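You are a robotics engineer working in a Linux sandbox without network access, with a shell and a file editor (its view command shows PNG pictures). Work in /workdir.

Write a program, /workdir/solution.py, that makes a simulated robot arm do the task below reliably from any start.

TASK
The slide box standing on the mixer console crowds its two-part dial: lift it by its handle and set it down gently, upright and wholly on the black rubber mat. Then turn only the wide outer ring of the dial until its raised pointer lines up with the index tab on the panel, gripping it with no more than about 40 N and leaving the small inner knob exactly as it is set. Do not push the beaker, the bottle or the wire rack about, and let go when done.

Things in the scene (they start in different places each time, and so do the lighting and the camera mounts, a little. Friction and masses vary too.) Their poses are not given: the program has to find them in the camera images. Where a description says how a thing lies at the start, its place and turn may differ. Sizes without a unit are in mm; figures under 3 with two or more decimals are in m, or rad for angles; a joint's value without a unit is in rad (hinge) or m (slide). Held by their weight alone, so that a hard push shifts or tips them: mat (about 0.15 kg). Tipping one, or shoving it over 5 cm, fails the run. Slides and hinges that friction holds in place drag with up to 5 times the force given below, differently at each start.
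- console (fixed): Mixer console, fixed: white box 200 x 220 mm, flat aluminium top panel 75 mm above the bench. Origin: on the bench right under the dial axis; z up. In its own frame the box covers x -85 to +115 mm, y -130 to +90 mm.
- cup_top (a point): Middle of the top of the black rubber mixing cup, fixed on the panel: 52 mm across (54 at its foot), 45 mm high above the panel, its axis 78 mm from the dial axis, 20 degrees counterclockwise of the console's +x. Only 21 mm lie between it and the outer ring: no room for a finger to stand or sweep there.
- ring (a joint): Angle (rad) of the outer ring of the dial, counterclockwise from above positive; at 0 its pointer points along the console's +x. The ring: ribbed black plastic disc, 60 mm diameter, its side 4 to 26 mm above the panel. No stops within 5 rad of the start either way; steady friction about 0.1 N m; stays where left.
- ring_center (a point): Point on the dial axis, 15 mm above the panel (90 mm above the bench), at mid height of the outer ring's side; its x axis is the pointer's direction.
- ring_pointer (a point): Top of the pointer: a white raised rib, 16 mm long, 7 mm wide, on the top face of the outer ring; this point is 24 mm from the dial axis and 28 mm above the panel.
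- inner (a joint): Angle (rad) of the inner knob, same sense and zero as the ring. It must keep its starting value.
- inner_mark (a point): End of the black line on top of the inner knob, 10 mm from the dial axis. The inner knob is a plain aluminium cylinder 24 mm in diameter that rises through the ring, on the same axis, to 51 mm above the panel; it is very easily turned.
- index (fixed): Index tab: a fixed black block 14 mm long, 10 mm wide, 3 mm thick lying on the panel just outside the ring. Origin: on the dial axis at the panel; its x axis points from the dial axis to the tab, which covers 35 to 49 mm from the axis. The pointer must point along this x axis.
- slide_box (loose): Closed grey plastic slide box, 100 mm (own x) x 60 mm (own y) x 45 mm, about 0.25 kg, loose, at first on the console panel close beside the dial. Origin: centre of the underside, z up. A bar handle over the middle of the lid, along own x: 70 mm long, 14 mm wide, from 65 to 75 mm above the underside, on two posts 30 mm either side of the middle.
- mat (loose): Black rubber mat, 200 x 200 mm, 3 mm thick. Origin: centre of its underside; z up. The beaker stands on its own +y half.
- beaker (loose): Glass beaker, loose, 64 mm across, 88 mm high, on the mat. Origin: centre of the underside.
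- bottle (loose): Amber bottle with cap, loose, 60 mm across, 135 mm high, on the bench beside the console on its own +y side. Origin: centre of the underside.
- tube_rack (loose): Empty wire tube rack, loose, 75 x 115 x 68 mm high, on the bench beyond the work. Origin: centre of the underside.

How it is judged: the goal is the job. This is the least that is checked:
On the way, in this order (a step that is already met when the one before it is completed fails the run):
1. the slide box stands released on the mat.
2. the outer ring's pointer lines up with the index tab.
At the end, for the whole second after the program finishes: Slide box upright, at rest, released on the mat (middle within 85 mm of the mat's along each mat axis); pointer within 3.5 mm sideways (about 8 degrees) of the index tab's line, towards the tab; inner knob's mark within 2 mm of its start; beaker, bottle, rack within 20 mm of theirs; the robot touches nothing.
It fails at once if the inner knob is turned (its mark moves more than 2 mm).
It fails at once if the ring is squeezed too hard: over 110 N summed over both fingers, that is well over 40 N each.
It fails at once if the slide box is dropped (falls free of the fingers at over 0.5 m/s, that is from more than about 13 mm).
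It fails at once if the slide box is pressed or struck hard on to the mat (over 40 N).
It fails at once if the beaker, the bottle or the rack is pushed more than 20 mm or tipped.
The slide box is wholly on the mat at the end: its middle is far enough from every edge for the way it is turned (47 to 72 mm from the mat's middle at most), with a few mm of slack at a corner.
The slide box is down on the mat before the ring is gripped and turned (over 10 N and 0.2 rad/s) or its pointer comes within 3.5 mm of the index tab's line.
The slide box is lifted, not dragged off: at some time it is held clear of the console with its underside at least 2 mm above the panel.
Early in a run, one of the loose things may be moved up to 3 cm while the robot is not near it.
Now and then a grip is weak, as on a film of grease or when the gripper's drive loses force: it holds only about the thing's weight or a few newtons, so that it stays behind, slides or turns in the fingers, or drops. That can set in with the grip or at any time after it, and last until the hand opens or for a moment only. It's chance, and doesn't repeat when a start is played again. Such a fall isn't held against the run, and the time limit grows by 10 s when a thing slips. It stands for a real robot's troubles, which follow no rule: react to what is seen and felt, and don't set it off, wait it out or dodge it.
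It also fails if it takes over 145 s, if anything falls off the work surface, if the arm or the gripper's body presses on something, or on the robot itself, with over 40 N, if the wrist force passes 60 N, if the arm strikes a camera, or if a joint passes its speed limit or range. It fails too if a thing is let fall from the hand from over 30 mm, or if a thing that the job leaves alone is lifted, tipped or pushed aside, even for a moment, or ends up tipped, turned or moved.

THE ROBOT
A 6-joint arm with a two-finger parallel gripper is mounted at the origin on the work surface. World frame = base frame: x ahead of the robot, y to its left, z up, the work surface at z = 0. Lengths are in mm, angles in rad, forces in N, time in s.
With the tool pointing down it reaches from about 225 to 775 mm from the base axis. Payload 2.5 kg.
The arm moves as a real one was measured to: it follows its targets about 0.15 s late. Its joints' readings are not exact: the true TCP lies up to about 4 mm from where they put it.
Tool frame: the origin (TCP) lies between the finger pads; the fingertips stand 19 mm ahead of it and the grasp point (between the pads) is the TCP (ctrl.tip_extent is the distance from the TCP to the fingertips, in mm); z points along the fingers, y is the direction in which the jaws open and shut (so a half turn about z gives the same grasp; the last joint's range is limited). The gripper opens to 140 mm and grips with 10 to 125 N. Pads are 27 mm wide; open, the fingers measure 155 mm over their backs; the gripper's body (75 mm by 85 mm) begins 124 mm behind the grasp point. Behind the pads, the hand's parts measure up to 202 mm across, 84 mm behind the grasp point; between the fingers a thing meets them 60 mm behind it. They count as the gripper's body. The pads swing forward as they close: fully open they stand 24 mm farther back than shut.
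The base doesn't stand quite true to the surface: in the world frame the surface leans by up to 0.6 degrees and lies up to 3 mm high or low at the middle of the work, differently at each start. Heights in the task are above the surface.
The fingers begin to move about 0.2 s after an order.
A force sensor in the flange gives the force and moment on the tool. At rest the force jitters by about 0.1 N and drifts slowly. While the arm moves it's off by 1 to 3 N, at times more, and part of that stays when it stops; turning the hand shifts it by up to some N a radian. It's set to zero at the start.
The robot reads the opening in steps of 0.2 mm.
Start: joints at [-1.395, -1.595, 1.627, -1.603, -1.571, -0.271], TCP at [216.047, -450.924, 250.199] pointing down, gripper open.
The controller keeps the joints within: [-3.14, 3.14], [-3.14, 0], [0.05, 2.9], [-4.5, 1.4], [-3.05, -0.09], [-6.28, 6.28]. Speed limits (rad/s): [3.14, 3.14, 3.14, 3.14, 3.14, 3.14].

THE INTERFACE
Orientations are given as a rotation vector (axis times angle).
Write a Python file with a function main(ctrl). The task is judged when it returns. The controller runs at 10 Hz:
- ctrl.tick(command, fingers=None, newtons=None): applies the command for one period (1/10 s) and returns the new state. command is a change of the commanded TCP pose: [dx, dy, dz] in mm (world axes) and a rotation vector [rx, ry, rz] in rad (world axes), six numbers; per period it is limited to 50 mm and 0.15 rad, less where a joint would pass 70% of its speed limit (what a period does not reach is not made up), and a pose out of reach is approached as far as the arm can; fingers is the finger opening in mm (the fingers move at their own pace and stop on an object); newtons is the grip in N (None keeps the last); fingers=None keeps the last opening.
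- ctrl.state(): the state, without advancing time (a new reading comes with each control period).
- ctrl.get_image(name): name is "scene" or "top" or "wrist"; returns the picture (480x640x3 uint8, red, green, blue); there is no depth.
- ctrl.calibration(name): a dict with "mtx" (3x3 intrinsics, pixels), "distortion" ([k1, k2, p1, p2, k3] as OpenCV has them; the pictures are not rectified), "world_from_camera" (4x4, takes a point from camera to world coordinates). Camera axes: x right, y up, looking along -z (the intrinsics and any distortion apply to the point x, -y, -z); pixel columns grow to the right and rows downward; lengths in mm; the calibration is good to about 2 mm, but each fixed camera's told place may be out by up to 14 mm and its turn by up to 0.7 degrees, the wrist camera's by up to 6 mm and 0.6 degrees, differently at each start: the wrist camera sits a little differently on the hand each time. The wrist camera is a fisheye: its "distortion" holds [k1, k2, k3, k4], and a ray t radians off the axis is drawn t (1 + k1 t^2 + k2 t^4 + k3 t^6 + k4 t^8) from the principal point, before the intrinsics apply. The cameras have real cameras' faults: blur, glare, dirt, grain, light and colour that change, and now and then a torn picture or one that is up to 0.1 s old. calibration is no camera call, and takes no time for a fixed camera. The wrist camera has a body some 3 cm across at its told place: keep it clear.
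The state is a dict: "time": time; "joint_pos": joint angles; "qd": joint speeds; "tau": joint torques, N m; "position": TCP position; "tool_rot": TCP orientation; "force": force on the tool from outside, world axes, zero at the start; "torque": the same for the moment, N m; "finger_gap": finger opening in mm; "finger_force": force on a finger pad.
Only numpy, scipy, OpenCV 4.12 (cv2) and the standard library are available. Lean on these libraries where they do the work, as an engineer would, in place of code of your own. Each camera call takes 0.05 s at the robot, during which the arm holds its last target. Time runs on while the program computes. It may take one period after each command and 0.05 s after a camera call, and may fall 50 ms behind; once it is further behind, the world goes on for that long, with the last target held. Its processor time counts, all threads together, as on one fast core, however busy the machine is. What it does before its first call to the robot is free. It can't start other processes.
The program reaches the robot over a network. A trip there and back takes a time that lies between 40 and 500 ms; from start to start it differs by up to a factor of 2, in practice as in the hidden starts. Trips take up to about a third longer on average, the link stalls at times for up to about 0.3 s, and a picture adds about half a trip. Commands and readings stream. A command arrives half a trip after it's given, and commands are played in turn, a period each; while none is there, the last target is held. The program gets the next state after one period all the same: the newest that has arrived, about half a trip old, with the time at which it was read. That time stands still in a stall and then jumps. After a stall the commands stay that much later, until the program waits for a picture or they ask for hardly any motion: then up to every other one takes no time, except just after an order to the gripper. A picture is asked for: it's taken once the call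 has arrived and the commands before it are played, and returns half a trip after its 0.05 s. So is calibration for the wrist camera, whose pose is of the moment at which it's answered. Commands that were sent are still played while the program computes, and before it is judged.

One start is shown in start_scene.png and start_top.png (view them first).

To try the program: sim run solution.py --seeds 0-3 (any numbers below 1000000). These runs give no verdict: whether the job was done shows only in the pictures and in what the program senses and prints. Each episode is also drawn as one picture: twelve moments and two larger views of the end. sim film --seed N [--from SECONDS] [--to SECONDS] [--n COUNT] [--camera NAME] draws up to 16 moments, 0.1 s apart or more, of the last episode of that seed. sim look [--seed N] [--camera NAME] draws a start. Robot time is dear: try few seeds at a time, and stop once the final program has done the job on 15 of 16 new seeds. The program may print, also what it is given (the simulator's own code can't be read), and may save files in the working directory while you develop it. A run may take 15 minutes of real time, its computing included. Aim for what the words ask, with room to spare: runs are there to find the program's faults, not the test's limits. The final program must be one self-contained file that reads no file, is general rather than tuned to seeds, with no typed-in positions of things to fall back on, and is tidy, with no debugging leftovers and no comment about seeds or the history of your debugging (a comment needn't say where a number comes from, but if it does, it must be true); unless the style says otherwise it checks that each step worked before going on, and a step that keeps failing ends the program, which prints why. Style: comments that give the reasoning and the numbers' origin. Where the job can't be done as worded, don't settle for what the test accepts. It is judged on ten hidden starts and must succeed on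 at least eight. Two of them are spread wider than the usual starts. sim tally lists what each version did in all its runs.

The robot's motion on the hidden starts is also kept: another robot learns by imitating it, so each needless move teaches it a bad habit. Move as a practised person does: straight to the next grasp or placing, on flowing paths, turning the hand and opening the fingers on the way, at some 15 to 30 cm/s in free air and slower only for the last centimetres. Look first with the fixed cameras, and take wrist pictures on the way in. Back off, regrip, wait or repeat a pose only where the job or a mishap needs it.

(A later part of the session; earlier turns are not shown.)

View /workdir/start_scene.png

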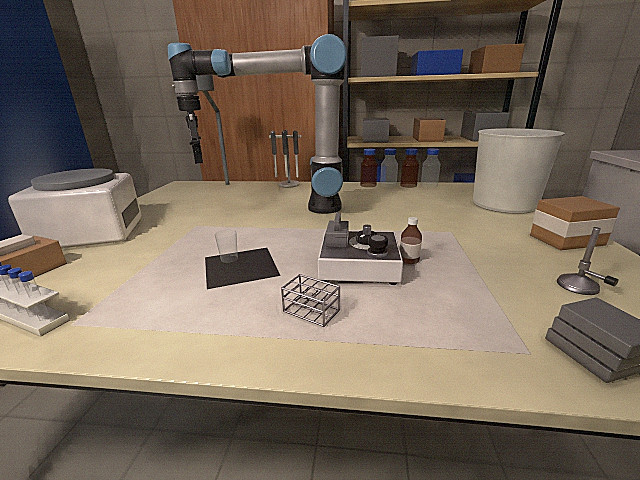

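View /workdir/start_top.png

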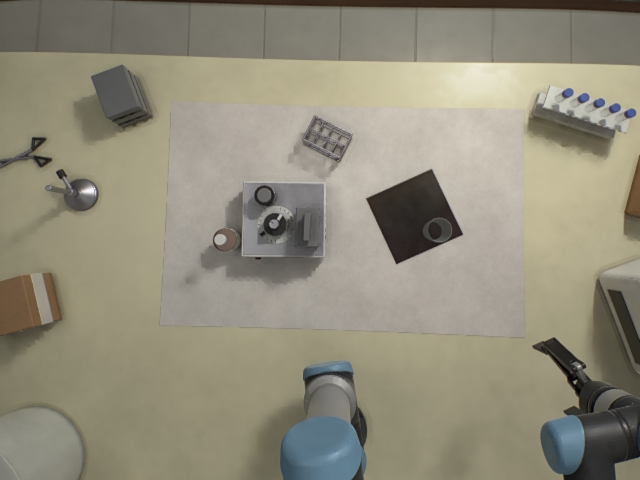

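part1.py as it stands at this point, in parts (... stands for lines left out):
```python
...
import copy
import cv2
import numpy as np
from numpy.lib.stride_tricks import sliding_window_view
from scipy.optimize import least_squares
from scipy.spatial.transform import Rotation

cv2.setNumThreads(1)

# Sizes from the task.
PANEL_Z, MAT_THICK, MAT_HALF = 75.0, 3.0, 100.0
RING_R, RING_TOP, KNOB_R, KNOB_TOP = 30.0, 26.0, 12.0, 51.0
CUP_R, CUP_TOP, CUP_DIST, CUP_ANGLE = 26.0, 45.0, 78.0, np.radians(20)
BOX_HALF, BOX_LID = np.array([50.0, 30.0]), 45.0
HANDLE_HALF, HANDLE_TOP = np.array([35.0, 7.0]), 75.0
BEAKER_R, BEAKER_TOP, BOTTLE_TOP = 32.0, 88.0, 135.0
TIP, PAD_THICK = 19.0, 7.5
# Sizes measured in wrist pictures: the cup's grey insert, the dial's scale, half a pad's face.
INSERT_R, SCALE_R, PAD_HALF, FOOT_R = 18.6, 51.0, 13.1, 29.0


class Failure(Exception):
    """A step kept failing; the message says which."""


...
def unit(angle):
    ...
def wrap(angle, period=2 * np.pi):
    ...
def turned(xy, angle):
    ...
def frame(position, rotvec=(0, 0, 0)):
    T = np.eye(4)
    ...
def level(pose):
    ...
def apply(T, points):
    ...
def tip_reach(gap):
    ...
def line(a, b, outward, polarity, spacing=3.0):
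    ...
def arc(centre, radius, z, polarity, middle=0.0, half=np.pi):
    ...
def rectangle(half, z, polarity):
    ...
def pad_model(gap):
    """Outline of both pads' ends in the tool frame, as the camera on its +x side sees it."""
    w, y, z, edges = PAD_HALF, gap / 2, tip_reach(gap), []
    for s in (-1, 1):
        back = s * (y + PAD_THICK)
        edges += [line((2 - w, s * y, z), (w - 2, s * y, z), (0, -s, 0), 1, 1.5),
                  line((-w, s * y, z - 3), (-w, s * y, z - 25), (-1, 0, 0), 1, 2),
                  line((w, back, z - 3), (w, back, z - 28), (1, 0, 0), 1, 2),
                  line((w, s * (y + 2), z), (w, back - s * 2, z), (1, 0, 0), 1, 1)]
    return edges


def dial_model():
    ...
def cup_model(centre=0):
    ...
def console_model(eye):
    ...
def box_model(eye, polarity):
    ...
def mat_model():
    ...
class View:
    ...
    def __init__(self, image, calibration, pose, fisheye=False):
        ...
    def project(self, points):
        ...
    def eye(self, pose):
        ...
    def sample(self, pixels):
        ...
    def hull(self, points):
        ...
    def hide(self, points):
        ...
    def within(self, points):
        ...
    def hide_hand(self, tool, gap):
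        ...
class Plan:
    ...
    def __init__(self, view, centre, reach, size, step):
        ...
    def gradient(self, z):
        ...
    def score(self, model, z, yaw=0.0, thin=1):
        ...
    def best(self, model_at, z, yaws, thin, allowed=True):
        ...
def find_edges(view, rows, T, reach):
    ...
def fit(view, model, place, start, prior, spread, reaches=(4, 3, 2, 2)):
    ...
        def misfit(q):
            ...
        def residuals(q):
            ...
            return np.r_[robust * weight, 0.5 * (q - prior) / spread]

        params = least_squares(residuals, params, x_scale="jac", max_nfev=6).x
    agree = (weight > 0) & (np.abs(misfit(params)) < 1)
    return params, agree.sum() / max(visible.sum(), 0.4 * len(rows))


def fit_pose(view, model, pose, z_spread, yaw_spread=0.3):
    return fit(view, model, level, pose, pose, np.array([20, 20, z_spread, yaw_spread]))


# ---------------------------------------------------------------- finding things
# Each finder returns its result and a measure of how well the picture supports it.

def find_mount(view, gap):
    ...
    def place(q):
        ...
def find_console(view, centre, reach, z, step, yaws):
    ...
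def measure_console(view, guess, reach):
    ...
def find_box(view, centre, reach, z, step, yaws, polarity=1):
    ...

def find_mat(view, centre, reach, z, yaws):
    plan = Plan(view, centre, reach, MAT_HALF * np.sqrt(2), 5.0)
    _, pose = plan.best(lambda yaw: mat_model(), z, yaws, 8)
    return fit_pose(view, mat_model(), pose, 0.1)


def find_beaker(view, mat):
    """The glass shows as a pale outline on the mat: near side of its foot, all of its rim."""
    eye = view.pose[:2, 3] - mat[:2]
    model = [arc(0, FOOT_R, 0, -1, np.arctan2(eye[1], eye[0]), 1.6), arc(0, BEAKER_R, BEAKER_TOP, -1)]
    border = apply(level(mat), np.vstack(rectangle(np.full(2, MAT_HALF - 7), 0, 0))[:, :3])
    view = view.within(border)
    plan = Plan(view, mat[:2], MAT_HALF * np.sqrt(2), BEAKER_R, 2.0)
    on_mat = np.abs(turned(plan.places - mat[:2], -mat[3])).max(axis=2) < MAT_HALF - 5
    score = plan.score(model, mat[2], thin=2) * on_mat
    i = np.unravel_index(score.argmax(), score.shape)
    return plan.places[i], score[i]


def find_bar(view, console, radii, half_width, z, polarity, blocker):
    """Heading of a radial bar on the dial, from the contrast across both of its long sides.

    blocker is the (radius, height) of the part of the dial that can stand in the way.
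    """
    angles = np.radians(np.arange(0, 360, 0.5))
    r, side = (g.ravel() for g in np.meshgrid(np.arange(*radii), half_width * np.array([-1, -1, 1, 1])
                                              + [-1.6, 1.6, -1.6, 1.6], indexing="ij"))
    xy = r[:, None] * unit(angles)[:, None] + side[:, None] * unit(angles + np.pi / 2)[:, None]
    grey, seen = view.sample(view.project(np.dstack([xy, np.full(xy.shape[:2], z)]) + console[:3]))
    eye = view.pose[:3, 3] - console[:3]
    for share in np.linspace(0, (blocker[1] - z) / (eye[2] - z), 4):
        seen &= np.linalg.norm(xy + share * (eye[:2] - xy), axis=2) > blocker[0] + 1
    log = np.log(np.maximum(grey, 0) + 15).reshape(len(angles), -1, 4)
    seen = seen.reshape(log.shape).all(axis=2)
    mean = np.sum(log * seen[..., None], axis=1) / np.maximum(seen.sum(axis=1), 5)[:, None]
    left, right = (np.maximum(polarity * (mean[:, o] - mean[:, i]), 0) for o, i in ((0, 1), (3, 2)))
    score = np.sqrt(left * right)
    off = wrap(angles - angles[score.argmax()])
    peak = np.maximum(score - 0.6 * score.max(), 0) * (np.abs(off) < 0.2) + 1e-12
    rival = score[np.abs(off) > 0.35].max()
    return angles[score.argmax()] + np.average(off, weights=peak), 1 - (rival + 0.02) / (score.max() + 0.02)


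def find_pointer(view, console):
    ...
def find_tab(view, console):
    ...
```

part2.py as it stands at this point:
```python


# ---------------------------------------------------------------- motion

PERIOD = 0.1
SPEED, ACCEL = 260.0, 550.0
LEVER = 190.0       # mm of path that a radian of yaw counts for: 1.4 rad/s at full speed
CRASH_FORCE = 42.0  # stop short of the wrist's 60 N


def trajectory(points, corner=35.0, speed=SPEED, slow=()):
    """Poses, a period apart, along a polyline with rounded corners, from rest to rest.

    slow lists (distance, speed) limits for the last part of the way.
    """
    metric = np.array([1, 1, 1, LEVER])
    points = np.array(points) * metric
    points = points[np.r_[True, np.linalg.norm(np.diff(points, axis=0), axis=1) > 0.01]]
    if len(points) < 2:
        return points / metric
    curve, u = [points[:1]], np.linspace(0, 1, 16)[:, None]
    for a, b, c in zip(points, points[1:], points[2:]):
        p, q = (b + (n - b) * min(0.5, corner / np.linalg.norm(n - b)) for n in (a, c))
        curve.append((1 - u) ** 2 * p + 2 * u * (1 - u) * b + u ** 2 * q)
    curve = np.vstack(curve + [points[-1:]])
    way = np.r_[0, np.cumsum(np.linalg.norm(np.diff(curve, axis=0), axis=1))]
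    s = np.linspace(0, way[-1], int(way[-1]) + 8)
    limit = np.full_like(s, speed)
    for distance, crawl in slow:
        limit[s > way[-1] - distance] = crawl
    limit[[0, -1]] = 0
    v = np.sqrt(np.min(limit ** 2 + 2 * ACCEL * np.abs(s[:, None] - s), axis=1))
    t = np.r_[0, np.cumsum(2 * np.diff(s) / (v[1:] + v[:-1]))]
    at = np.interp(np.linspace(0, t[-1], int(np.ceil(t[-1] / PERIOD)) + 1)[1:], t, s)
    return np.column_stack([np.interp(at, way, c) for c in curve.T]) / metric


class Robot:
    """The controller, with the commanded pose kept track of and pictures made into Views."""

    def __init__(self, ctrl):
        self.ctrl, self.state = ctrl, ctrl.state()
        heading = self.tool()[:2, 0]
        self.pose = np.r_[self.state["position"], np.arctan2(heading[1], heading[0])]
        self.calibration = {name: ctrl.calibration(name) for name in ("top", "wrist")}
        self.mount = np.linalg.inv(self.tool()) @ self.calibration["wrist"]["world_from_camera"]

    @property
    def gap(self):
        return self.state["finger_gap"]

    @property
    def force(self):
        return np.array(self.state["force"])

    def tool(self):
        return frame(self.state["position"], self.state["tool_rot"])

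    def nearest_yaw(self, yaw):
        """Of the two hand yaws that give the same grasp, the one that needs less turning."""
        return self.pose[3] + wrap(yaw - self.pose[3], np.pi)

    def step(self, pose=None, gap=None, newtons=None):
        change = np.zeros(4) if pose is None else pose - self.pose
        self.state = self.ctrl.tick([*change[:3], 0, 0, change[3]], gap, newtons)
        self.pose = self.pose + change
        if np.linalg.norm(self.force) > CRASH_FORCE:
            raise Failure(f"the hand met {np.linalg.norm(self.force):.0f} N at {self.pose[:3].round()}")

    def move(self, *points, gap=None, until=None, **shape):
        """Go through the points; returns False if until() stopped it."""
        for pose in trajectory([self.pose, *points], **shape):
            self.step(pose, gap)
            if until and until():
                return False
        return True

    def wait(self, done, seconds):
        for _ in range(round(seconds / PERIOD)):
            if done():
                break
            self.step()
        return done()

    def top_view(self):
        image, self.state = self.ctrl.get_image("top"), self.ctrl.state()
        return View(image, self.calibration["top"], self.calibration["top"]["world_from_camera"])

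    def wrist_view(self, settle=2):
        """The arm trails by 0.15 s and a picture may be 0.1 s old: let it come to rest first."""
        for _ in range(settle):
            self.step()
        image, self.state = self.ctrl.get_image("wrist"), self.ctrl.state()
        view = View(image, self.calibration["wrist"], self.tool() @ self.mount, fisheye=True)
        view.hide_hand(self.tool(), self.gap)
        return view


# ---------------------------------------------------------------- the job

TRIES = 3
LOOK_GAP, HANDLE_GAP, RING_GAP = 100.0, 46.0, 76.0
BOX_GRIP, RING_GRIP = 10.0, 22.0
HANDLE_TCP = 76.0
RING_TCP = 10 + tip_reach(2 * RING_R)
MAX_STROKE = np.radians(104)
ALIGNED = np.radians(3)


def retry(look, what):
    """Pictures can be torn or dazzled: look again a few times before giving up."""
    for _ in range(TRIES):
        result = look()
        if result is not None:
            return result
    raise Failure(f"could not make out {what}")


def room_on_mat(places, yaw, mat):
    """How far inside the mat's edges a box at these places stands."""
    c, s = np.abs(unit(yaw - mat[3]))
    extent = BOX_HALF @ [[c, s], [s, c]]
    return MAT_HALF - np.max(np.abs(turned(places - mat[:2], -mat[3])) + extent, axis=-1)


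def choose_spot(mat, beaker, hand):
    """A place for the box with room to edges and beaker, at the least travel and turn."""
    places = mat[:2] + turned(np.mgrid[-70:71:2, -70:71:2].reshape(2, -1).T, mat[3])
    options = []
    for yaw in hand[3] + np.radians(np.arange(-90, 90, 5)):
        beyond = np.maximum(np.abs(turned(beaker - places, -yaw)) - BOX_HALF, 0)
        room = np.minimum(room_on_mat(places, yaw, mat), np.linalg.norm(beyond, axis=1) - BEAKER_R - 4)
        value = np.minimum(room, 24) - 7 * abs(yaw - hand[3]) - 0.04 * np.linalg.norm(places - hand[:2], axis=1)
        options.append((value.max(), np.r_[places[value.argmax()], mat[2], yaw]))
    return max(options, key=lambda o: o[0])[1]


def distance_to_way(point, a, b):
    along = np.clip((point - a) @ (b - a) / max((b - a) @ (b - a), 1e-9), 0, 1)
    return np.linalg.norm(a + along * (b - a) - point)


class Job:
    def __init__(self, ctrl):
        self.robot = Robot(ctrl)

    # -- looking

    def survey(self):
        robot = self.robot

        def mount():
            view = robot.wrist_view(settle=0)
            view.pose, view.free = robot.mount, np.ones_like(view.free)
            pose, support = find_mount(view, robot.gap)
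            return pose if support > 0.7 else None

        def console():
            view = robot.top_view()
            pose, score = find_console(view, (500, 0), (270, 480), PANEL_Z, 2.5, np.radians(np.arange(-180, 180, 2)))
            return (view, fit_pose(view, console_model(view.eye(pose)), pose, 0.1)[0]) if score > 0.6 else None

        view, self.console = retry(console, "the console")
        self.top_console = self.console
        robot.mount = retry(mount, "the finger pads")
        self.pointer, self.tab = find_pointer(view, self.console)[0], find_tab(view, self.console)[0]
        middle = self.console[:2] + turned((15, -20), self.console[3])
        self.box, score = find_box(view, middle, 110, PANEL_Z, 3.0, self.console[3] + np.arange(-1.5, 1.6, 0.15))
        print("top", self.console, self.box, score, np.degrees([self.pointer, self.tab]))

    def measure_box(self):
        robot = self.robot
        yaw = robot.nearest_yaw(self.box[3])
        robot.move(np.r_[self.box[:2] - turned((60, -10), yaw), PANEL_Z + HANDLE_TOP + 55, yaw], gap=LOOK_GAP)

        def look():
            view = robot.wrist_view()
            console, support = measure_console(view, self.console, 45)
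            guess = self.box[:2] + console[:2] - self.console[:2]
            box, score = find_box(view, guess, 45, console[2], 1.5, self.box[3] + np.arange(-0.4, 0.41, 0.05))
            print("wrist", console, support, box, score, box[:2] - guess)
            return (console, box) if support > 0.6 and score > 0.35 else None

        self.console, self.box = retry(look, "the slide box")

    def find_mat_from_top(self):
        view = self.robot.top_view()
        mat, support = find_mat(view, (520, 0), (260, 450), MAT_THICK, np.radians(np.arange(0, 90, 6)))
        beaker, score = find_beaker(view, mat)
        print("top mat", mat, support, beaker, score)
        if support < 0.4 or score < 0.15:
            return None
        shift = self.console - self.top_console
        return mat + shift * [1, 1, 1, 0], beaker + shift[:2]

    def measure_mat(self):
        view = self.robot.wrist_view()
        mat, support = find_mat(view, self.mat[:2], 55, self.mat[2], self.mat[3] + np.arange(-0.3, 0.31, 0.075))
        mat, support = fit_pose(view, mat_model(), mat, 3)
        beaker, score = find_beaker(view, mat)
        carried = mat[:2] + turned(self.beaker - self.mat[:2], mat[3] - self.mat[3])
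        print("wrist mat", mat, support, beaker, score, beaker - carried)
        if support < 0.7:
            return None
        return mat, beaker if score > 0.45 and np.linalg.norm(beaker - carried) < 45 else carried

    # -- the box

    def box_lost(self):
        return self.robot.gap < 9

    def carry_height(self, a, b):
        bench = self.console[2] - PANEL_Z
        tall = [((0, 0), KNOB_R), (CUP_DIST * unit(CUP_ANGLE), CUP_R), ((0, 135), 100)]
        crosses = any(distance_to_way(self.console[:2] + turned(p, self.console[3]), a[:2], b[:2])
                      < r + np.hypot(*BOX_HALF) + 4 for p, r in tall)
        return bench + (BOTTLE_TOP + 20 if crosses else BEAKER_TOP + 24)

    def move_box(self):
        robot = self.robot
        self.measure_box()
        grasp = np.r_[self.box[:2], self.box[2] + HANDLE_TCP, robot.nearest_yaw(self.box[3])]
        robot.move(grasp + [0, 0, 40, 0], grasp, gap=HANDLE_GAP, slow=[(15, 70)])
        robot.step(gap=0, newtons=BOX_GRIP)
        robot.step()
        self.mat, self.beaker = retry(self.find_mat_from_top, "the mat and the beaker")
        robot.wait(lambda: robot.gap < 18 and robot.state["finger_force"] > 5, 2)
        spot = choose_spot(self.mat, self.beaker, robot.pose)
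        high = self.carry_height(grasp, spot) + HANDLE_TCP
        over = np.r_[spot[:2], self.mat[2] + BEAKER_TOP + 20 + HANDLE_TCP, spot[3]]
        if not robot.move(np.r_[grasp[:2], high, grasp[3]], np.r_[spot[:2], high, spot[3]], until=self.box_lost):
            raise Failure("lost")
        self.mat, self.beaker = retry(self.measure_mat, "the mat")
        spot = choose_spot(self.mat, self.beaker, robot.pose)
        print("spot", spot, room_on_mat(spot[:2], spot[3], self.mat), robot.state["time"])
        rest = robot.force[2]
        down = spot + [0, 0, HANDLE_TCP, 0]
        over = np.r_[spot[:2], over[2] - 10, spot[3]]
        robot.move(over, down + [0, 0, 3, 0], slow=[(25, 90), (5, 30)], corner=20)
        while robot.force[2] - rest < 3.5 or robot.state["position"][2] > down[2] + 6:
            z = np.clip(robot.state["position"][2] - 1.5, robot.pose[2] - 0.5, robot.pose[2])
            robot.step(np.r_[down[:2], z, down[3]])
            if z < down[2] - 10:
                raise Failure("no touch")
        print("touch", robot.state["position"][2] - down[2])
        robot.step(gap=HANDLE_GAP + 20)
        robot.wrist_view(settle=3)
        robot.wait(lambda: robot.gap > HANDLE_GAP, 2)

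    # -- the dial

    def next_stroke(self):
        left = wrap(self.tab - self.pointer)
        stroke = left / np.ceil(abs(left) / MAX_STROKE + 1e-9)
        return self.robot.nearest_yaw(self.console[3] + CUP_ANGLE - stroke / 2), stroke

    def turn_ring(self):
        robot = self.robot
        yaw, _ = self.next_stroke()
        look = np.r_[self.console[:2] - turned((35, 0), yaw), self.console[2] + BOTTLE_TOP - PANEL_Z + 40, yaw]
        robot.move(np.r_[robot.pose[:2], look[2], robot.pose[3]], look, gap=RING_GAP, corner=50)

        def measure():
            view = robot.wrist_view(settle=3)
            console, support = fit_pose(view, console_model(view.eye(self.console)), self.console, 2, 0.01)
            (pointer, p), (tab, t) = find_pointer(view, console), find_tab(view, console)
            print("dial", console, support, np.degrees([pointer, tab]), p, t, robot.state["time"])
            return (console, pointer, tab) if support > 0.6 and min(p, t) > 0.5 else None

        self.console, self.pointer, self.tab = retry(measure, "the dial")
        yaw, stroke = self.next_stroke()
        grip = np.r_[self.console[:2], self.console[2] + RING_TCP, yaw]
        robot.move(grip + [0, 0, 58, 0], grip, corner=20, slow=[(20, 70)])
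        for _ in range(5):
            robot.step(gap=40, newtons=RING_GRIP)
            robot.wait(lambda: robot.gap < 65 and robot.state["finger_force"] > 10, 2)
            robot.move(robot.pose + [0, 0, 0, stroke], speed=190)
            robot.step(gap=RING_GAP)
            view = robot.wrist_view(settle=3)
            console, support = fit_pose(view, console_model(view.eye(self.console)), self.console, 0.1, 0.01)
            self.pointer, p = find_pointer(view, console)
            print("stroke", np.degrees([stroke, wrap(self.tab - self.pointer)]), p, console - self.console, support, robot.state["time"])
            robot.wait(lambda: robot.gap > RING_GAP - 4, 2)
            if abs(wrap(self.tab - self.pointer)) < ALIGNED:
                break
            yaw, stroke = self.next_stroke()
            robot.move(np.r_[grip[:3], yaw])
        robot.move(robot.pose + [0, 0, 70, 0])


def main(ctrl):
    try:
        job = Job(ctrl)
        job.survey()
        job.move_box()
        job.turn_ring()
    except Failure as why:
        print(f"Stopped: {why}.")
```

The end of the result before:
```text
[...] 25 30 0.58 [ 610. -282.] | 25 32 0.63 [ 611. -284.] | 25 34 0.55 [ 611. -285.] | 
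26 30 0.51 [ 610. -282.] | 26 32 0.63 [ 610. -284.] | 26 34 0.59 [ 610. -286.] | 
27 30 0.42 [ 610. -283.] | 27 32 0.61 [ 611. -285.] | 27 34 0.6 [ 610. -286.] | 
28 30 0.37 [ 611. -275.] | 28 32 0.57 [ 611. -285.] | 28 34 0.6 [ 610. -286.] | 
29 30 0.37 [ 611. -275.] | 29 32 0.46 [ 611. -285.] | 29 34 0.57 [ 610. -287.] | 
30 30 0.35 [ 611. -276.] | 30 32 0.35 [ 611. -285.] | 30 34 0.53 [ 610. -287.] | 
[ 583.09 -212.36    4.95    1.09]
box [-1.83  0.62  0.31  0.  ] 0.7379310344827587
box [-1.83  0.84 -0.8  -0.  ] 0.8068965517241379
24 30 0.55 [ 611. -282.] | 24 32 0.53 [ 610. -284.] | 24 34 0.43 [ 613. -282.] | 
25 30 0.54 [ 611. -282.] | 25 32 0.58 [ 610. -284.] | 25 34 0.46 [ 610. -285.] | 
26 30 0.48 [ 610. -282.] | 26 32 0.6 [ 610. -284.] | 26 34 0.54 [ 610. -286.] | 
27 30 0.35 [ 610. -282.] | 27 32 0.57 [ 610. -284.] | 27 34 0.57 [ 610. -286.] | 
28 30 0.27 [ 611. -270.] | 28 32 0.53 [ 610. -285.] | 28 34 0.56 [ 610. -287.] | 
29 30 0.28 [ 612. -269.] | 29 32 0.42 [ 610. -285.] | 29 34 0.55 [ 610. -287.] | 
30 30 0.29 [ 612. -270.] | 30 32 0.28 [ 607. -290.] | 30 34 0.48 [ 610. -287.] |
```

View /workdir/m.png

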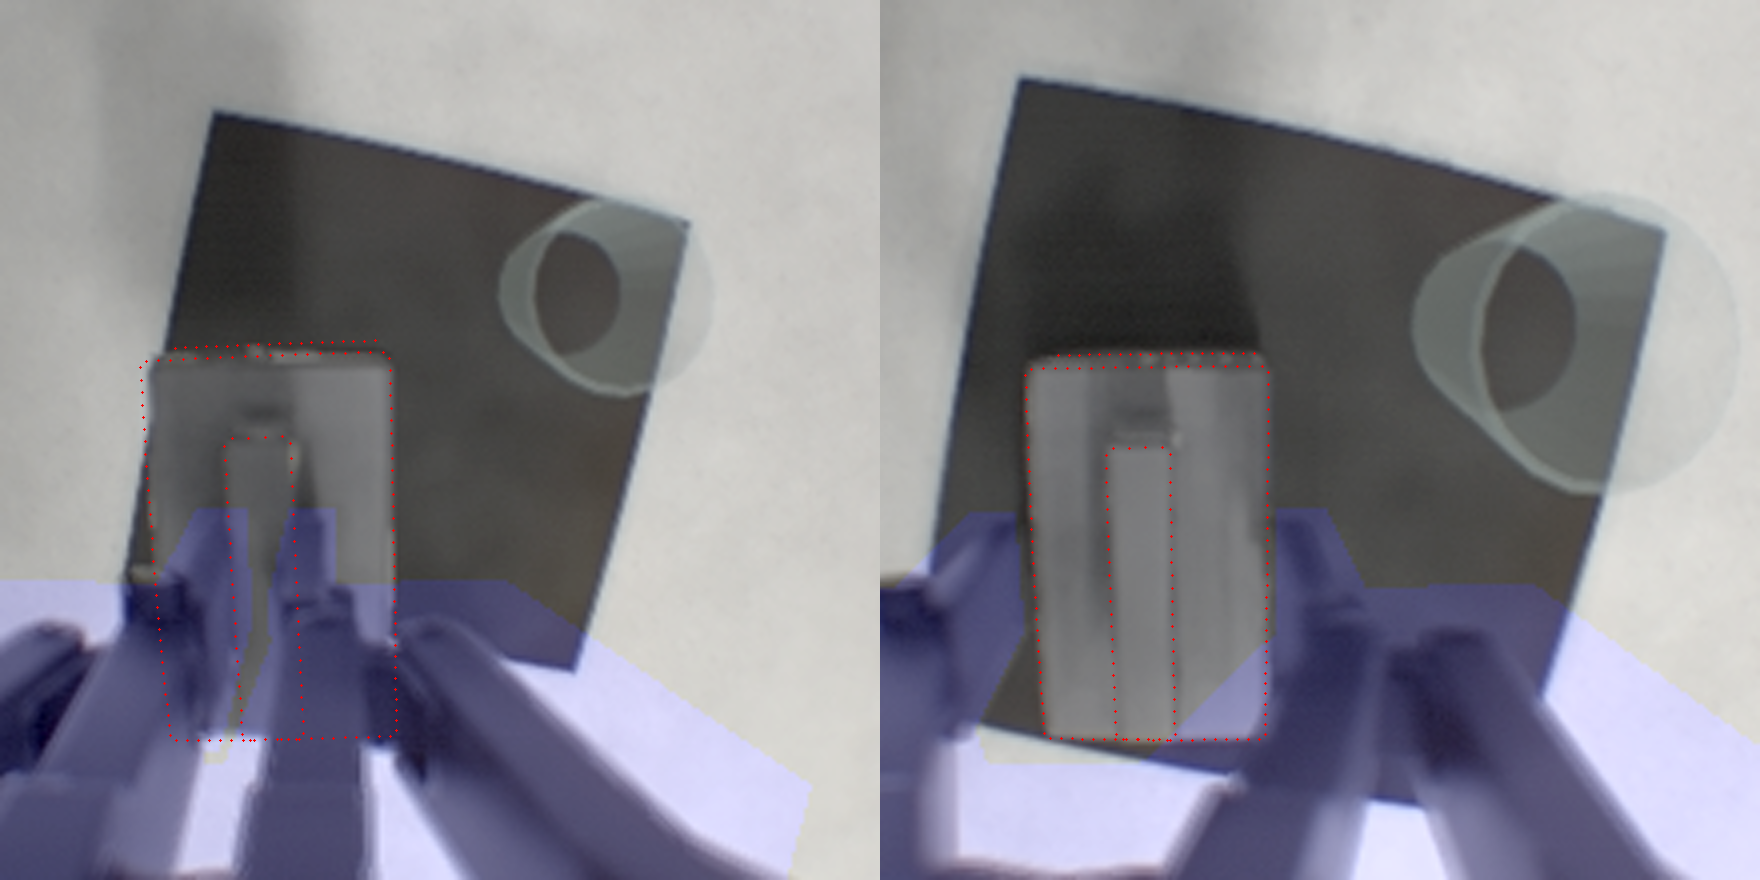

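```bash
cd /workdir; python3 - <<'E'
s=open('part1.py').read()
s=s.replace("""# Sizes measured in wrist pictures: the cup's grey insert, the dial's scale, half a pad's face.
INSERT_R, SCALE_R, PAD_HALF, FOOT_R = 18.6, 51.0, 13.1, 29.0""","""# Measured in wrist pictures: radii of the cup's grey insert, the dial's scale and the beaker's
# foot, and by how much blur makes each edge of a dark pad recede.
INSERT_R, SCALE_R, FOOT_R, PAD_BLUR = 18.6, 51.0, 25.5, 0.4""")
s=s.replace("TIP, PAD_THICK = 19.0, 7.5","TIP, PAD_HALF, PAD_THICK = 19.0, 13.5, 7.5")
s=s.replace("w, y, z, edges = PAD_HALF, gap / 2, tip_reach(gap), []","w, y, z, edges = PAD_HALF - PAD_BLUR, gap / 2 + PAD_BLUR, tip_reach(gap), []")
s=s.replace("back = s * (y + PAD_THICK)","back = s * (y + PAD_THICK - 2 * PAD_BLUR)")
a=s.index("def find_beaker"); b=s.index("def find_bar")
s=s[:a]+'''def find_beaker(view, mat, centre, reach):
    """The glass shows as a pale outline on the mat: the near side of its foot, flanks, rim."""
    near = np.arctan2(*(view.pose[:2, 3] - centre)[::-1])
    model = [arc(0, FOOT_R, 0, -1, near, 1.3), arc(0, BEAKER_R, BEAKER_TOP, -1)]
    model += [arc(0, (FOOT_R + BEAKER_R) / 2, BEAKER_TOP / 2, -1, near + side, 0.2) for side in (-1.3, 1.3)]
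    inside = apply(level(mat), np.vstack(rectangle(np.full(2, MAT_HALF - 7), 0, 0))[:, :3])
    plan = Plan(view.within(inside), centre, reach, BEAKER_R, 2.0)
    on_mat = np.abs(turned(plan.places - mat[:2], -mat[3])).max(axis=2) < MAT_HALF - 5
    score, pose = plan.best(lambda yaw: model, mat[2], [0.0], 2, on_mat)
    return pose[:2], score


'''+s[b:]
s=s.replace("def fit_pose(view, model, pose, z_spread, yaw_spread=0.3):\n    return fit(view, model, level, pose, pose, np.array([20, 20, z_spread, yaw_spread]))","def fit_pose(view, model, pose, z_spread, yaw_spread=0.3):\n    return fit(view, model, level, pose, pose, np.array([20, 20, z_spread, yaw_spread]))")
open('part1.py','w').write(s)

s=open('part2.py').read()
s=s.replace("""    return np.column_stack([np.interp(at""","""    at = np.convolve(np.r_[0, at, at[-1]], [0.5, 0.5], "valid")  # soften start and stop
    return np.column_stack([np.interp(at""")
a=s.index("    def nearest_yaw"); b=s.index("    def step")
s=s[:a]+'''    def nearest_yaw(self, yaw, place):
        """Of the two hand yaws that give the same grasp at a place, the one nearer for the wrist."""
        carried = self.pose[3] + wrap(np.arctan2(place[1], place[0]) - np.arctan2(self.pose[1], self.pose[0]))
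        return carried + wrap(yaw - carried, np.pi)

'''+s[b:]
a=s.index("    def move("); b=s.index("    def wait")
s=s[:a]+'''    def move(self, *points, gap=None, gap_from=0.0, until=None, **shape):
        """Go through the points, setting the fingers from a share of the time on.

        Returns False if until() stopped it.
        """
        poses = trajectory([self.pose, *points], **shape)
        for i, pose in enumerate(poses, 1):
            self.step(pose, gap if i >= gap_from * len(poses) else None)
            if until and until():
                return False
        return True

    def grip(self, newtons, width, meanwhile=None):
        """Close on a thing of the given width; True if it is held with about the force ordered."""
        self.step(gap=0, newtons=newtons)
        if meanwhile:
            self.step()
            meanwhile()
        return self.wait(lambda: abs(self.gap - width) < 4 and self.state["finger_force"] > 0.6 * newtons, 1.6)

    def release(self, gap, width):
        """Open, and return a wrist view taken in the time that the fingers need."""
        self.step(gap=gap)
        view = self.wrist_view()
        if not self.wait(lambda: self.gap > (gap + width) / 2, 2):
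            raise Failure("the fingers do not open")
        return view

'''+s[b:]
a=s.index("# ---------------------------------------------------------------- the job")
s=s[:a]+'''# ---------------------------------------------------------------- the job

TRIES = 4
# Openings: out of the camera's way; 23 mm spare beside the handle; no wider over the fingers'
# backs than the box, so clear of the beaker; 8 mm spare beside the ring.
LOOK_GAP, HANDLE_GAP, RELEASE_GAP, RING_GAP = 100.0, 60.0, 45.0, 76.0
HANDLE_WIDTH = 2 * HANDLE_HALF[1]
# The box weighs 2.5 N. The ring drags with up to 0.5 N m, that is 8 N of friction at each pad.
BOX_GRIP, RING_GRIP = 10.0, 25.0
# TCP heights. Over the box's underside: the tips are halfway between the lid and the bar's top.
# Over the panel: the tips are halfway up the ring's side, well above the 3 mm tab.
HANDLE_TCP = 59 + tip_reach(HANDLE_WIDTH)
RING_TCP = 14 + tip_reach(2 * RING_R)
# A pad's edge passes the cup by 7 mm when the jaws' axis is 38 degrees from it, which leaves
# the two fingers 180 - 2 * 38 degrees to sweep.
MAX_STROKE = np.radians(104)
WIND_UP = np.radians(1)  # the ring was seen to lag the hand by about this much
ALIGNED = np.radians(4)  # half of what the task allows
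# The arm meets the mat with about 13 N/mm and readings come some 0.5 s late, so the last of the
# way down the target leads the newest reading by only TOUCH_LEAD mm, whatever the link does.
TOUCH_LEAD, TOUCH_FORCE = 1.6, 3.0


def retry(look, what):
    """Pictures can be torn or dazzled: look again a few times before giving up."""
    for _ in range(TRIES):
        result = look()
        if result is not None:
            return result
    raise Failure(f"could not make out {what}")


def room_on_mat(places, yaw, mat):
    """How far inside the mat's edges a box at these places stands."""
    c, s = np.abs(unit(yaw - mat[3]))
    extent = BOX_HALF @ [[c, s], [s, c]]
    return MAT_HALF - np.max(np.abs(turned(places - mat[:2], -mat[3])) + extent, axis=-1)


def choose_spot(mat, beaker, hand):
    """A pose for the box with up to 24 mm of room all round, then the least travel and turn."""
    places = mat[:2] + turned(np.mgrid[-70:71:2, -70:71:2].reshape(2, -1).T, mat[3])
    overreach = np.maximum(np.linalg.norm(places, axis=1) - 730, 0)
    cost = 0.04 * np.linalg.norm(places - hand[:2], axis=1) + 0.6 * overreach
    options = []
    for yaw in hand[3] + np.radians(np.arange(-90, 90, 5)):
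        beyond = np.maximum(np.abs(turned(beaker - places, -yaw)) - BOX_HALF, 0)
        to_beaker = np.linalg.norm(beyond, axis=1) - BEAKER_R - 4  # the glass is seen less exactly
        room = np.minimum(np.minimum(room_on_mat(places, yaw, mat), to_beaker), 24)
        value = room - cost - 7 * abs(yaw - hand[3])
        options.append((value.max(), np.r_[places[value.argmax()], mat[2], yaw]))
    return max(options, key=lambda option: option[0])[1]


def distance_to_way(point, a, b):
    along = np.clip((point - a) @ (b - a) / max((b - a) @ (b - a), 1e-9), 0, 1)
    return np.linalg.norm(a + along * (b - a) - point)


def at_height(pose, z):
    return np.r_[pose[:2], z, pose[3]]


class Job:
    """The steps of the task, and the latest that is known of the things."""

    def __init__(self, ctrl):
        self.robot = Robot(ctrl)
        self.console = self.top_console = self.box = self.mat = self.beaker = None
        self.pointer = self.tab = None
        self.slipped = False

    @property
    def bench(self):
        return self.console[2] - PANEL_Z

    def survey(self):
        """Find console, dial and box from above, and calibrate the wrist camera."""
        robot = self.robot

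        def console():
            view = robot.top_view()
            pose, score = find_console(view, *WORKSPACE, PANEL_Z, 2.5, np.radians(np.arange(-180, 180, 2)))
            return (view, pose) if score > 0.6 else None

        def mount():
            view = robot.wrist_view(settle=0)
            view.pose, view.free = robot.mount, np.ones_like(view.free)
            pose, support = find_mount(view, robot.gap)
            print("mount", (pose - robot.mount)[:3, 3], support) #DBG
            return pose if support > 0.7 else None

        view, rough = retry(console, "the console")
        robot.mount = retry(mount, "the finger pads")
        self.console = self.top_console = fit_pose(view, console_model(view.eye(rough)), rough, 0.1)[0]
        self.pointer, self.tab = find_pointer(view, self.console)[0], find_tab(view, self.console)[0]
        middle = self.console[:2] + turned(PANEL_MIDDLE, self.console[3])
        self.box = find_box(view, middle, 105, PANEL_Z, 3.0, self.console[3] + np.arange(-1.5, 1.6, 0.15))[0]
        print("top", self.console, self.box, np.degrees([self.pointer, self.tab])) #DBG

    # -- the box

    def go_to_see_box(self):
        """Stop short of the box: the camera, 70 mm ahead of the TCP, sees it clear of the fingers."""
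        robot = self.robot
        yaw = robot.nearest_yaw(self.box[3], self.box)
        look = np.r_[self.box[:2] - turned((60, -10), yaw), PANEL_Z + HANDLE_TOP + 55, yaw]
        rise = [at_height(robot.pose, look[2])] if robot.pose[2] < look[2] else []
        robot.move(*rise, look, gap=LOOK_GAP, gap_from=0.5)

    def measure_box(self):
        """It may have been moved by 3 cm since the top picture, which itself is out by as much."""
        def look():
            view = self.robot.wrist_view()
            console, support = measure_console(view, self.console, 45)
            guess = self.box[:2] + console[:2] - self.console[:2]
            box, score = find_box(view, guess, 48, console[2], 1.5, self.box[3] + np.arange(-0.45, 0.46, 0.05))
            print("wrist", console, support, box, score, box[:2] - guess) #DBG
            return (console, box) if support > 0.55 and score > 0.4 else None

        self.go_to_see_box()
        self.console, self.box = retry(look, "the slide box")

    def find_box_again(self):
        """After a slip: search round the place of the loss, on the panel, the bench and the mat."""
        def on_panel(pose):
            return np.all(np.abs(turned(pose[:2] - self.console[:2], -self.console[3]) - PANEL_MIDDLE) < PANEL_HALF)

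        def search(reach, step, yaws):
            view, found = self.robot.wrist_view(), []
            for z, polarity in ((self.console[2], 1), (self.bench, 1), (self.bench + 2, 0)):
                pose, score = find_box(view, self.box[:2], reach, z, step, yaws, polarity)
                print("  again", pose, score) #DBG
                if on_panel(pose) == (z == self.console[2]) and score > 0.4:
                    found.append((score, pose))
            return max(found, key=lambda f: f[0])[1] if found else None

        what = "the slide box standing upright near where it slipped"
        self.go_to_see_box()
        lost_at, self.box = self.box, retry(lambda: search(130, 3.0, np.arange(0, np.pi, 0.1)), what)
        if np.linalg.norm(self.box[:2] - lost_at[:2]) > 40:
            self.go_to_see_box()
        self.box = retry(lambda: search(20, 1.5, self.box[3] + np.arange(-0.2, 0.21, 0.05)), what)

    def find_mat_from_top(self):
        """As late as the arm allows, in case mat or beaker were moved."""
        def look():
            view = self.robot.top_view()
            mat, support = find_mat(view, *WORKSPACE, MAT_THICK, np.radians(np.arange(0, 90, 6)))
            beaker, score = find_beaker(view, mat, mat[:2], MAT_HALF * np.sqrt(2))
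            print("top mat", mat, support, beaker, score) #DBG
            return (mat, beaker) if support > 0.4 and score > 0.15 else None

        mat, beaker = retry(look, "the mat and the beaker")
        error = (self.console - self.top_console) * [1, 1, 1, 0]  # the top camera's, as seen at the dial
        self.mat, self.beaker = mat + error, beaker + error[:2]

    def measure_mat(self):
        """From over the mat, box in hand. A beaker hidden by the hand keeps its place on the mat."""
        def look():
            view = self.robot.wrist_view()
            held = level(self.robot.pose - [0, 0, HANDLE_TCP, 0])
            view.hide(apply(held, np.vstack([e for z in (0, BOX_LID) for e in rectangle(BOX_HALF + 6, z, 0)])[:, :3]))
            mat, _ = find_mat(view, self.mat[:2], 55, self.mat[2], self.mat[3] + np.arange(-0.3, 0.31, 0.075))
            mat, support = fit_pose(view, mat_model(), mat, 3)
            expected = mat[:2] + turned(self.beaker - self.mat[:2], mat[3] - self.mat[3])
            beaker, score = find_beaker(view, mat, expected, 40)
            print("wrist mat", mat, support, beaker, score, beaker - expected, mat - self.mat) #DBG
            return (mat, beaker if score > 0.33 else expected) if support > 0.7 else None

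        self.mat, self.beaker = retry(look, "the mat")

    def pick(self):
        """Grip the handle; True if the grip feels sound."""
        robot = self.robot
        grasp = np.r_[self.box[:2], self.box[2] + HANDLE_TCP, robot.nearest_yaw(self.box[3], self.box)]
        robot.move(at_height(grasp, robot.pose[2] - 15), grasp, gap=HANDLE_GAP, slow=[(15, 80)])
        self.slipped = False
        return robot.grip(BOX_GRIP, HANDLE_WIDTH, self.find_mat_from_top if self.mat is None else None)

    def box_lost(self):
        """Watch the grip. The fingers shut when the handle leaves them; the box is then near here."""
        robot = self.robot
        self.slipped |= robot.state["finger_force"] < 0.6 * BOX_GRIP
        if robot.gap < HANDLE_WIDTH - 5:
            return True
        heading = robot.tool()[:2, 0]
        self.box = np.r_[robot.state["position"][:2], self.box[2], np.arctan2(heading[1], heading[0])]
        return False

    def carry(self):
        """Straight up, then straight across: over the beaker's height, or the bottle's if need be."""
        robot = self.robot
        spot = choose_spot(self.mat, self.beaker, robot.pose)
        # The bottle stands somewhere along the console's +y side.
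        tall = [((0, 0), KNOB_R), (CUP_DIST * unit(CUP_ANGLE), CUP_R), ((0, 135), 100)]
        crosses = any(distance_to_way(self.console[:2] + turned(p, self.console[3]), robot.pose[:2], spot[:2])
                      < r + np.hypot(*BOX_HALF) + 4 for p, r in tall)
        high = self.bench + (BOTTLE_TOP if crosses else MAT_THICK + BEAKER_TOP) + 22 + HANDLE_TCP
        return robot.move(at_height(robot.pose, high), at_height(spot, high), until=self.box_lost)

    def set_down(self):
        """Lower the box beside the beaker until the mat bears it; False if it is lost first."""
        robot = self.robot
        self.measure_mat()
        if self.box_lost():
            return False
        spot = choose_spot(self.mat, self.beaker, robot.pose)
        down, hanging = spot[2] + HANDLE_TCP, robot.force[2]
        # After a lapse of the grip the bar may hang as much as 15 mm lower in the pads.
        feel_from = down + (16 if self.slipped else 2.5)
        beside = at_height(spot, spot[2] + BEAKER_TOP + HANDLE_TCP + 10)
        if not robot.move(beside, at_height(spot, feel_from), corner=20, slow=[(20, 90), (4, 30)], until=self.box_lost):
            return False
        while robot.force[2] - hanging < TOUCH_FORCE or robot.state["position"][2] > feel_from + 3:
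            z = np.clip(robot.state["position"][2] - TOUCH_LEAD, robot.pose[2] - 0.5, robot.pose[2])
            if z < down - 8:
                break  # too weak a grip to press with; the picture will tell
            robot.step(at_height(spot, z))
            if self.box_lost():
                return False
        print("touch", robot.state["position"][2] - down, "room", room_on_mat(spot[:2], spot[3], self.mat), "r", np.hypot(*spot[:2]), robot.state["time"]) #DBG
        view = robot.release(RELEASE_GAP, HANDLE_WIDTH)
        self.box, score = find_box(view, spot[:2], 15, spot[2], 1.5, spot[3] + np.arange(-0.1, 0.11, 0.05), -1)
        print("placed", self.box - spot, score) #DBG
        return score > 0.25 and self.box_on_mat()

    def box_on_mat(self):
        return self.box[2] < self.bench + 15 and room_on_mat(self.box[:2], self.box[3], self.mat) > 4

    def move_box(self):
        robot = self.robot
        self.measure_box()
        for _ in range(TRIES):
            if not self.pick():
                robot.release(HANDLE_GAP, HANDLE_WIDTH)
            elif self.carry() and self.set_down():
                return
            print("The box slipped or is not where it should be; looking for it again.")
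            self.find_box_again()
            if self.box_on_mat():
                return
        raise Failure("the slide box could not be brought on to the mat")

    # -- the dial

    def next_stroke(self):
        """Hand yaw to grip at and angle to turn: equal strokes, centred on jaws square to the cup."""
        left = wrap(self.tab - self.pointer)
        stroke = left / max(np.ceil(abs(left) / MAX_STROKE), 1) + np.sign(left) * WIND_UP
        return self.robot.nearest_yaw(self.console[3] + CUP_ANGLE - stroke / 2, self.console), stroke

    def read_dial(self, view, z_spread):
        console, support = fit_pose(view, console_model(view.eye(self.console)), self.console, z_spread, 0.01)
        pointer, clarity = find_pointer(view, console)
        print("dial", console, console - self.console, support, np.degrees(wrap(pointer - self.tab)), clarity, self.robot.state["time"]) #DBG
        return (console, pointer) if support > 0.5 and clarity > 0.4 else None

    def go_to_ring(self):
        """Look on the way in, from just short of the dial, where nothing hides pointer or tab."""
        robot = self.robot

        def look():
            view = robot.wrist_view(settle=3)
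            dial = self.read_dial(view, 2)
            if dial is None:
                return None
            tab, clarity = find_tab(view, dial[0])
            print("tab", np.degrees([tab, wrap(tab - self.tab)]), clarity) #DBG
            return (*dial, tab) if clarity > 0.4 else None

        yaw, high = self.next_stroke()[0], self.bench + BOTTLE_TOP + TIP + 22
        robot.move(at_height(robot.pose, high), np.r_[self.console[:2] - turned((35, 0), yaw), high, yaw],
                   corner=50, gap=RING_GAP, gap_from=0.4)
        self.console, self.pointer, self.tab = retry(look, "the dial's pointer and tab")
        # Centred and turned before the fingertips are down at the height of knob and cup.
        grip = np.r_[self.console[:2], self.console[2] + RING_TCP, self.next_stroke()[0]]
        robot.move(grip + [0, 0, 58, 0], grip, corner=20, slow=[(15, 80)])

    def turn_ring(self):
        robot = self.robot
        self.go_to_ring()
        for _ in range(2 + TRIES):
            yaw, stroke = self.next_stroke()
            if abs(yaw - robot.pose[3]) > 1e-3:
                robot.move(np.r_[robot.pose[:3], yaw])
            if robot.grip(RING_GRIP, 2 * RING_R):
                robot.move(robot.pose + [0, 0, 0, stroke], speed=220)
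            dial = self.read_dial(robot.release(RING_GAP, 2 * RING_R), 0.1)
            _, self.pointer = dial or retry(lambda: self.read_dial(robot.wrist_view(), 0.1), "the pointer")
            if abs(wrap(self.tab - self.pointer)) < ALIGNED:
                robot.move(robot.pose + [0, 0, 60, 0])
                return
        raise Failure("the ring's pointer does not come into line with the tab")


def main(ctrl):
    try:
        job = Job(ctrl)
        job.survey()
        job.move_box()
        job.turn_ring()
        print(f"Done: the pointer is {np.degrees(wrap(job.pointer - job.tab)):+.1f} degrees from the tab.")
    except Failure as why:
        print(f"Stopped: {why}.")
'''
open('part2.py','w').write(s)
s=open('part1.py').read()
s=s.replace("RING_R, RING_TOP, KNOB_R","PANEL_MIDDLE, PANEL_HALF = (15.0, -20.0), (100.0, 110.0)\nRING_R, RING_TOP, KNOB_R",1)
s=s.replace("# Measured in wrist","WORKSPACE = (500.0, 0.0), (275.0, 500.0)  # middle and half sizes: all the arm reaches ahead\n# Measured in wrist")
open('part1.py','w').write(s)
E
cat > build.sh <<'E'
cat part1.py part2.py wrap.py > dev.py
cat part1.py part2.py | grep -v '#DBG' > solution.py
E
sh build.sh; sim run dev.py --seeds 3,5,6,9 2>&1 | tee -a runs.log
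```

```text
seed 3: ran (28.43 s, 0.3 s of it while the program computed)
  peaks (forces smoothed over 0.04 s; joint_speed as a share of its limit): {'wrist_N': 19.06, 'joint_speed': 0.41}
  printed:
    mount [0.28 0.47 1.5 ] 0.9615384615384616
    top [ 425.85 -181.6    74.99    0.08] [ 438.16 -263.31   75.      0.02] [ 30.   166.29]
    wrist [ 430.66 -173.42   68.18    0.07] 0.7461538461538462 [ 441.89 -255.72   68.17    0.01] 0.5215488 [-1.08 -0.59]
    top mat [563.41 228.7    2.99   1.01] 1.0 [605.41 178.7 ] 0.6389
    wrist mat [565.85 241.37  -0.58   0.99] 1.0 [609.31 192.92] 0.602685 [2. 2.] [-2.38  4.49  3.24 -0.01]
    touch -0.6713962982536401 room 24.224045398291025 r 615.7648512826117 12.8667
    placed [-0.07  0.07  0.   -0.  ] 0.56111294
    dial [ 429.29 -173.7    68.92    0.06] [-1.37 -0.27  0.74 -0.01] 0.7128205128205128 -135.69048633768995 0.947671446158988 17.325
    tab [165.01  -1.28] 0.8052384789865364
    dial [ 429.43 -173.47   68.94    0.06] [ 0.13  0.23  0.02 -0.  ] 0.8558282208588958 -66.46245206591747 0.9188799665785015 21.475
    dial [ 429.43 -173.46   68.94    0.06] [ 0.13  0.23  0.03 -0.  ] 0.8588957055214724 -0.1189249070180272 0.8831284759062621 26.0
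    Done: the pointer is -0.1 degrees from the tab.
    d/r_1799219120355.pkl
seed 5: ran (29.9 s, 0.28 s of it while the program computed)
  peaks (forces smoothed over 0.04 s; joint_speed as a share of its limit): {'wrist_N': 27.48, 'joint_speed': 0.42}
  printed:
    mount [-3.21 -0.84 -3.36] 1.0
    top [ 421.02 -244.19   74.98   -0.2 ] [ 427.96 -327.17   75.     -0.23] [286.48 151.1 ]
    wrist [ 426.95 -250.27   68.34   -0.2 ] 0.8564102564102564 [ 433.98 -335.29   68.34   -0.23] 0.6078308 [ 0.09 -2.04]
    top mat [512.58 135.12   2.92   0.28] 1.0 [528.58  73.12] 0.5242042
    wrist mat [514.27 137.92   1.47   0.28] 1.0 [532.28  77.92] 0.54118824 [2. 2.] [-4.24  8.89  5.19  0.  ]
    touch -0.9185094778273566 room 24.12930485892528 r 550.7592096037702 13.3167
    placed [-1.06  0.04  0.   -0.  ] 0.47240993
    dial [ 426.77 -249.21   69.5    -0.21] [-0.18  1.07  1.17 -0.  ] 0.8357348703170029 136.4201110968501 0.9434101730349091 18.4083
    tab [150.09  -1.  ] 0.862161654670924
    dial [ 426.88 -250.39   69.47   -0.21] [ 0.11 -1.18 -0.03 -0.  ] 0.8226600985221675 68.05142238865317 0.9151451068977614 22.6667
    dial [ 426.91 -250.36   69.47   -0.21] [ 0.14 -1.15 -0.04 -0.  ] 0.8168316831683168 -0.7853725044699634 0.912168796156195 27.4083
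    Done: the pointer is -0.8 degrees from the tab.
    d/r_1799219124968.pkl
seed 6: ran (28.57 s, 0.3 s of it while the program computed)
  peaks (forces smoothed over 0.04 s; joint_speed as a share of its limit): {'wrist_N': 25.93, 'joint_speed': 0.42}
  printed:
    mount [ 1.03 -1.22  2.73] 1.0
    top [524.38 195.68  74.99  -0.1 ] [539.58 112.06  75.    -0.22] [348.01 111.59]
    wrist [530.56 202.68  77.09  -0.12] 0.7921052631578948 [544.95 118.15  77.08  -0.23] 0.6278799 [-0.81 -0.91]
    top mat [ 514.16 -102.31    2.99    0.51] 0.8446969696969697 [552.16 -38.31] 0.59788764
    wrist mat [518.66 -96.75   5.46   0.49] 0.9947368421052631 [597.62 -73.34] 0.20508504 [ 40. -40.] [-1.68 -1.43  0.37 -0.02]
    touch -0.4823273956169487 room 26.67707817185375 r 523.0334290447706 13.2583
    placed [-1.1   0.3  -0.   -0.01] 0.3232285
    dial [529.32 202.4   76.32  -0.12] [-1.23 -0.27 -0.76  0.  ] 0.8461538461538461 -125.5969916884958 0.8700174847625975 17.4
    tab [111.21  -0.38] 0.9188599563339188
    dial [529.15 201.74  76.43  -0.12] [-0.18 -0.66  0.1   0.  ] 0.803680981595092 -61.39589809382322 0.9313607366939696 21.5417
    dial [529.15 201.7   76.41  -0.12] [-0.17 -0.71  0.08  0.  ] 0.8134556574923547 0.8668380224799953 0.8734530887430725 26.0917
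    Done: the pointer is +0.9 degrees from the tab.
    d/r_1799219130944.pkl
seed 9: ran (29.92 s, 0.29 s of it while the program computed)
  peaks (forces smoothed over 0.04 s; joint_speed as a share of its limit): {'wrist_N': 19.05, 'joint_speed': 0.42}
  printed:
    mount [ 0.67 -1.98 -0.31] 0.9871794871794872
    top [ 485.23 -271.97   74.99    0.26] [ 521.21 -344.79   75.      0.19] [321.69 132.33]
    wrist [ 479.33 -279.23   73.31    0.24] 0.8623376623376623 [ 515.85 -353.29   73.32    0.2 ] 0.5510787 [ 0.54 -1.23]
    top mat [683.72 105.75   2.93   1.05] 1.0 [631.72  67.75] 0.7156909
    wrist mat [675.93 102.     1.54   1.05] 1.0 [627.85  66.1 ] 0.3622151 [4. 2.] [-1.89  3.52  0.29 -0.  ]
    touch -3.096851757504595 room 26.60099921171492 r 701.832689290478 13.5417
    placed [-1.39  0.27 -0.01 -0.  ] 0.5087666
    dial [ 478.41 -280.61   75.18    0.25] [-0.92 -1.38  1.87  0.  ] 0.8538461538461538 -170.00176840970957 0.9497715504379041 18.0667
    tab [131.76  -0.57] 0.884116309516227
    dial [ 478.55 -280.19   75.21    0.25] [0.14 0.43 0.03 0.  ] 0.8384146341463414 -82.83860642215708 0.9178792671814415 22.425
    dial [ 478.55 -280.28   75.22    0.25] [0.13 0.34 0.04 0.  ] 0.8165137614678899 0.6176541008091798 0.9166606236466999 27.4833
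    Done: the pointer is +0.6 degrees from the tab.
    d/r_1799219134671.pkl
seed 3 drawn, picture: /workdir/pics/film_12_3.png
seed 5 drawn, picture: /workdir/pics/film_12_5.png
seed 6 drawn, picture: /workdir/pics/film_12_6.png
seed 9 drawn, picture: /workdir/pics/film_12_9.png
4 run
```

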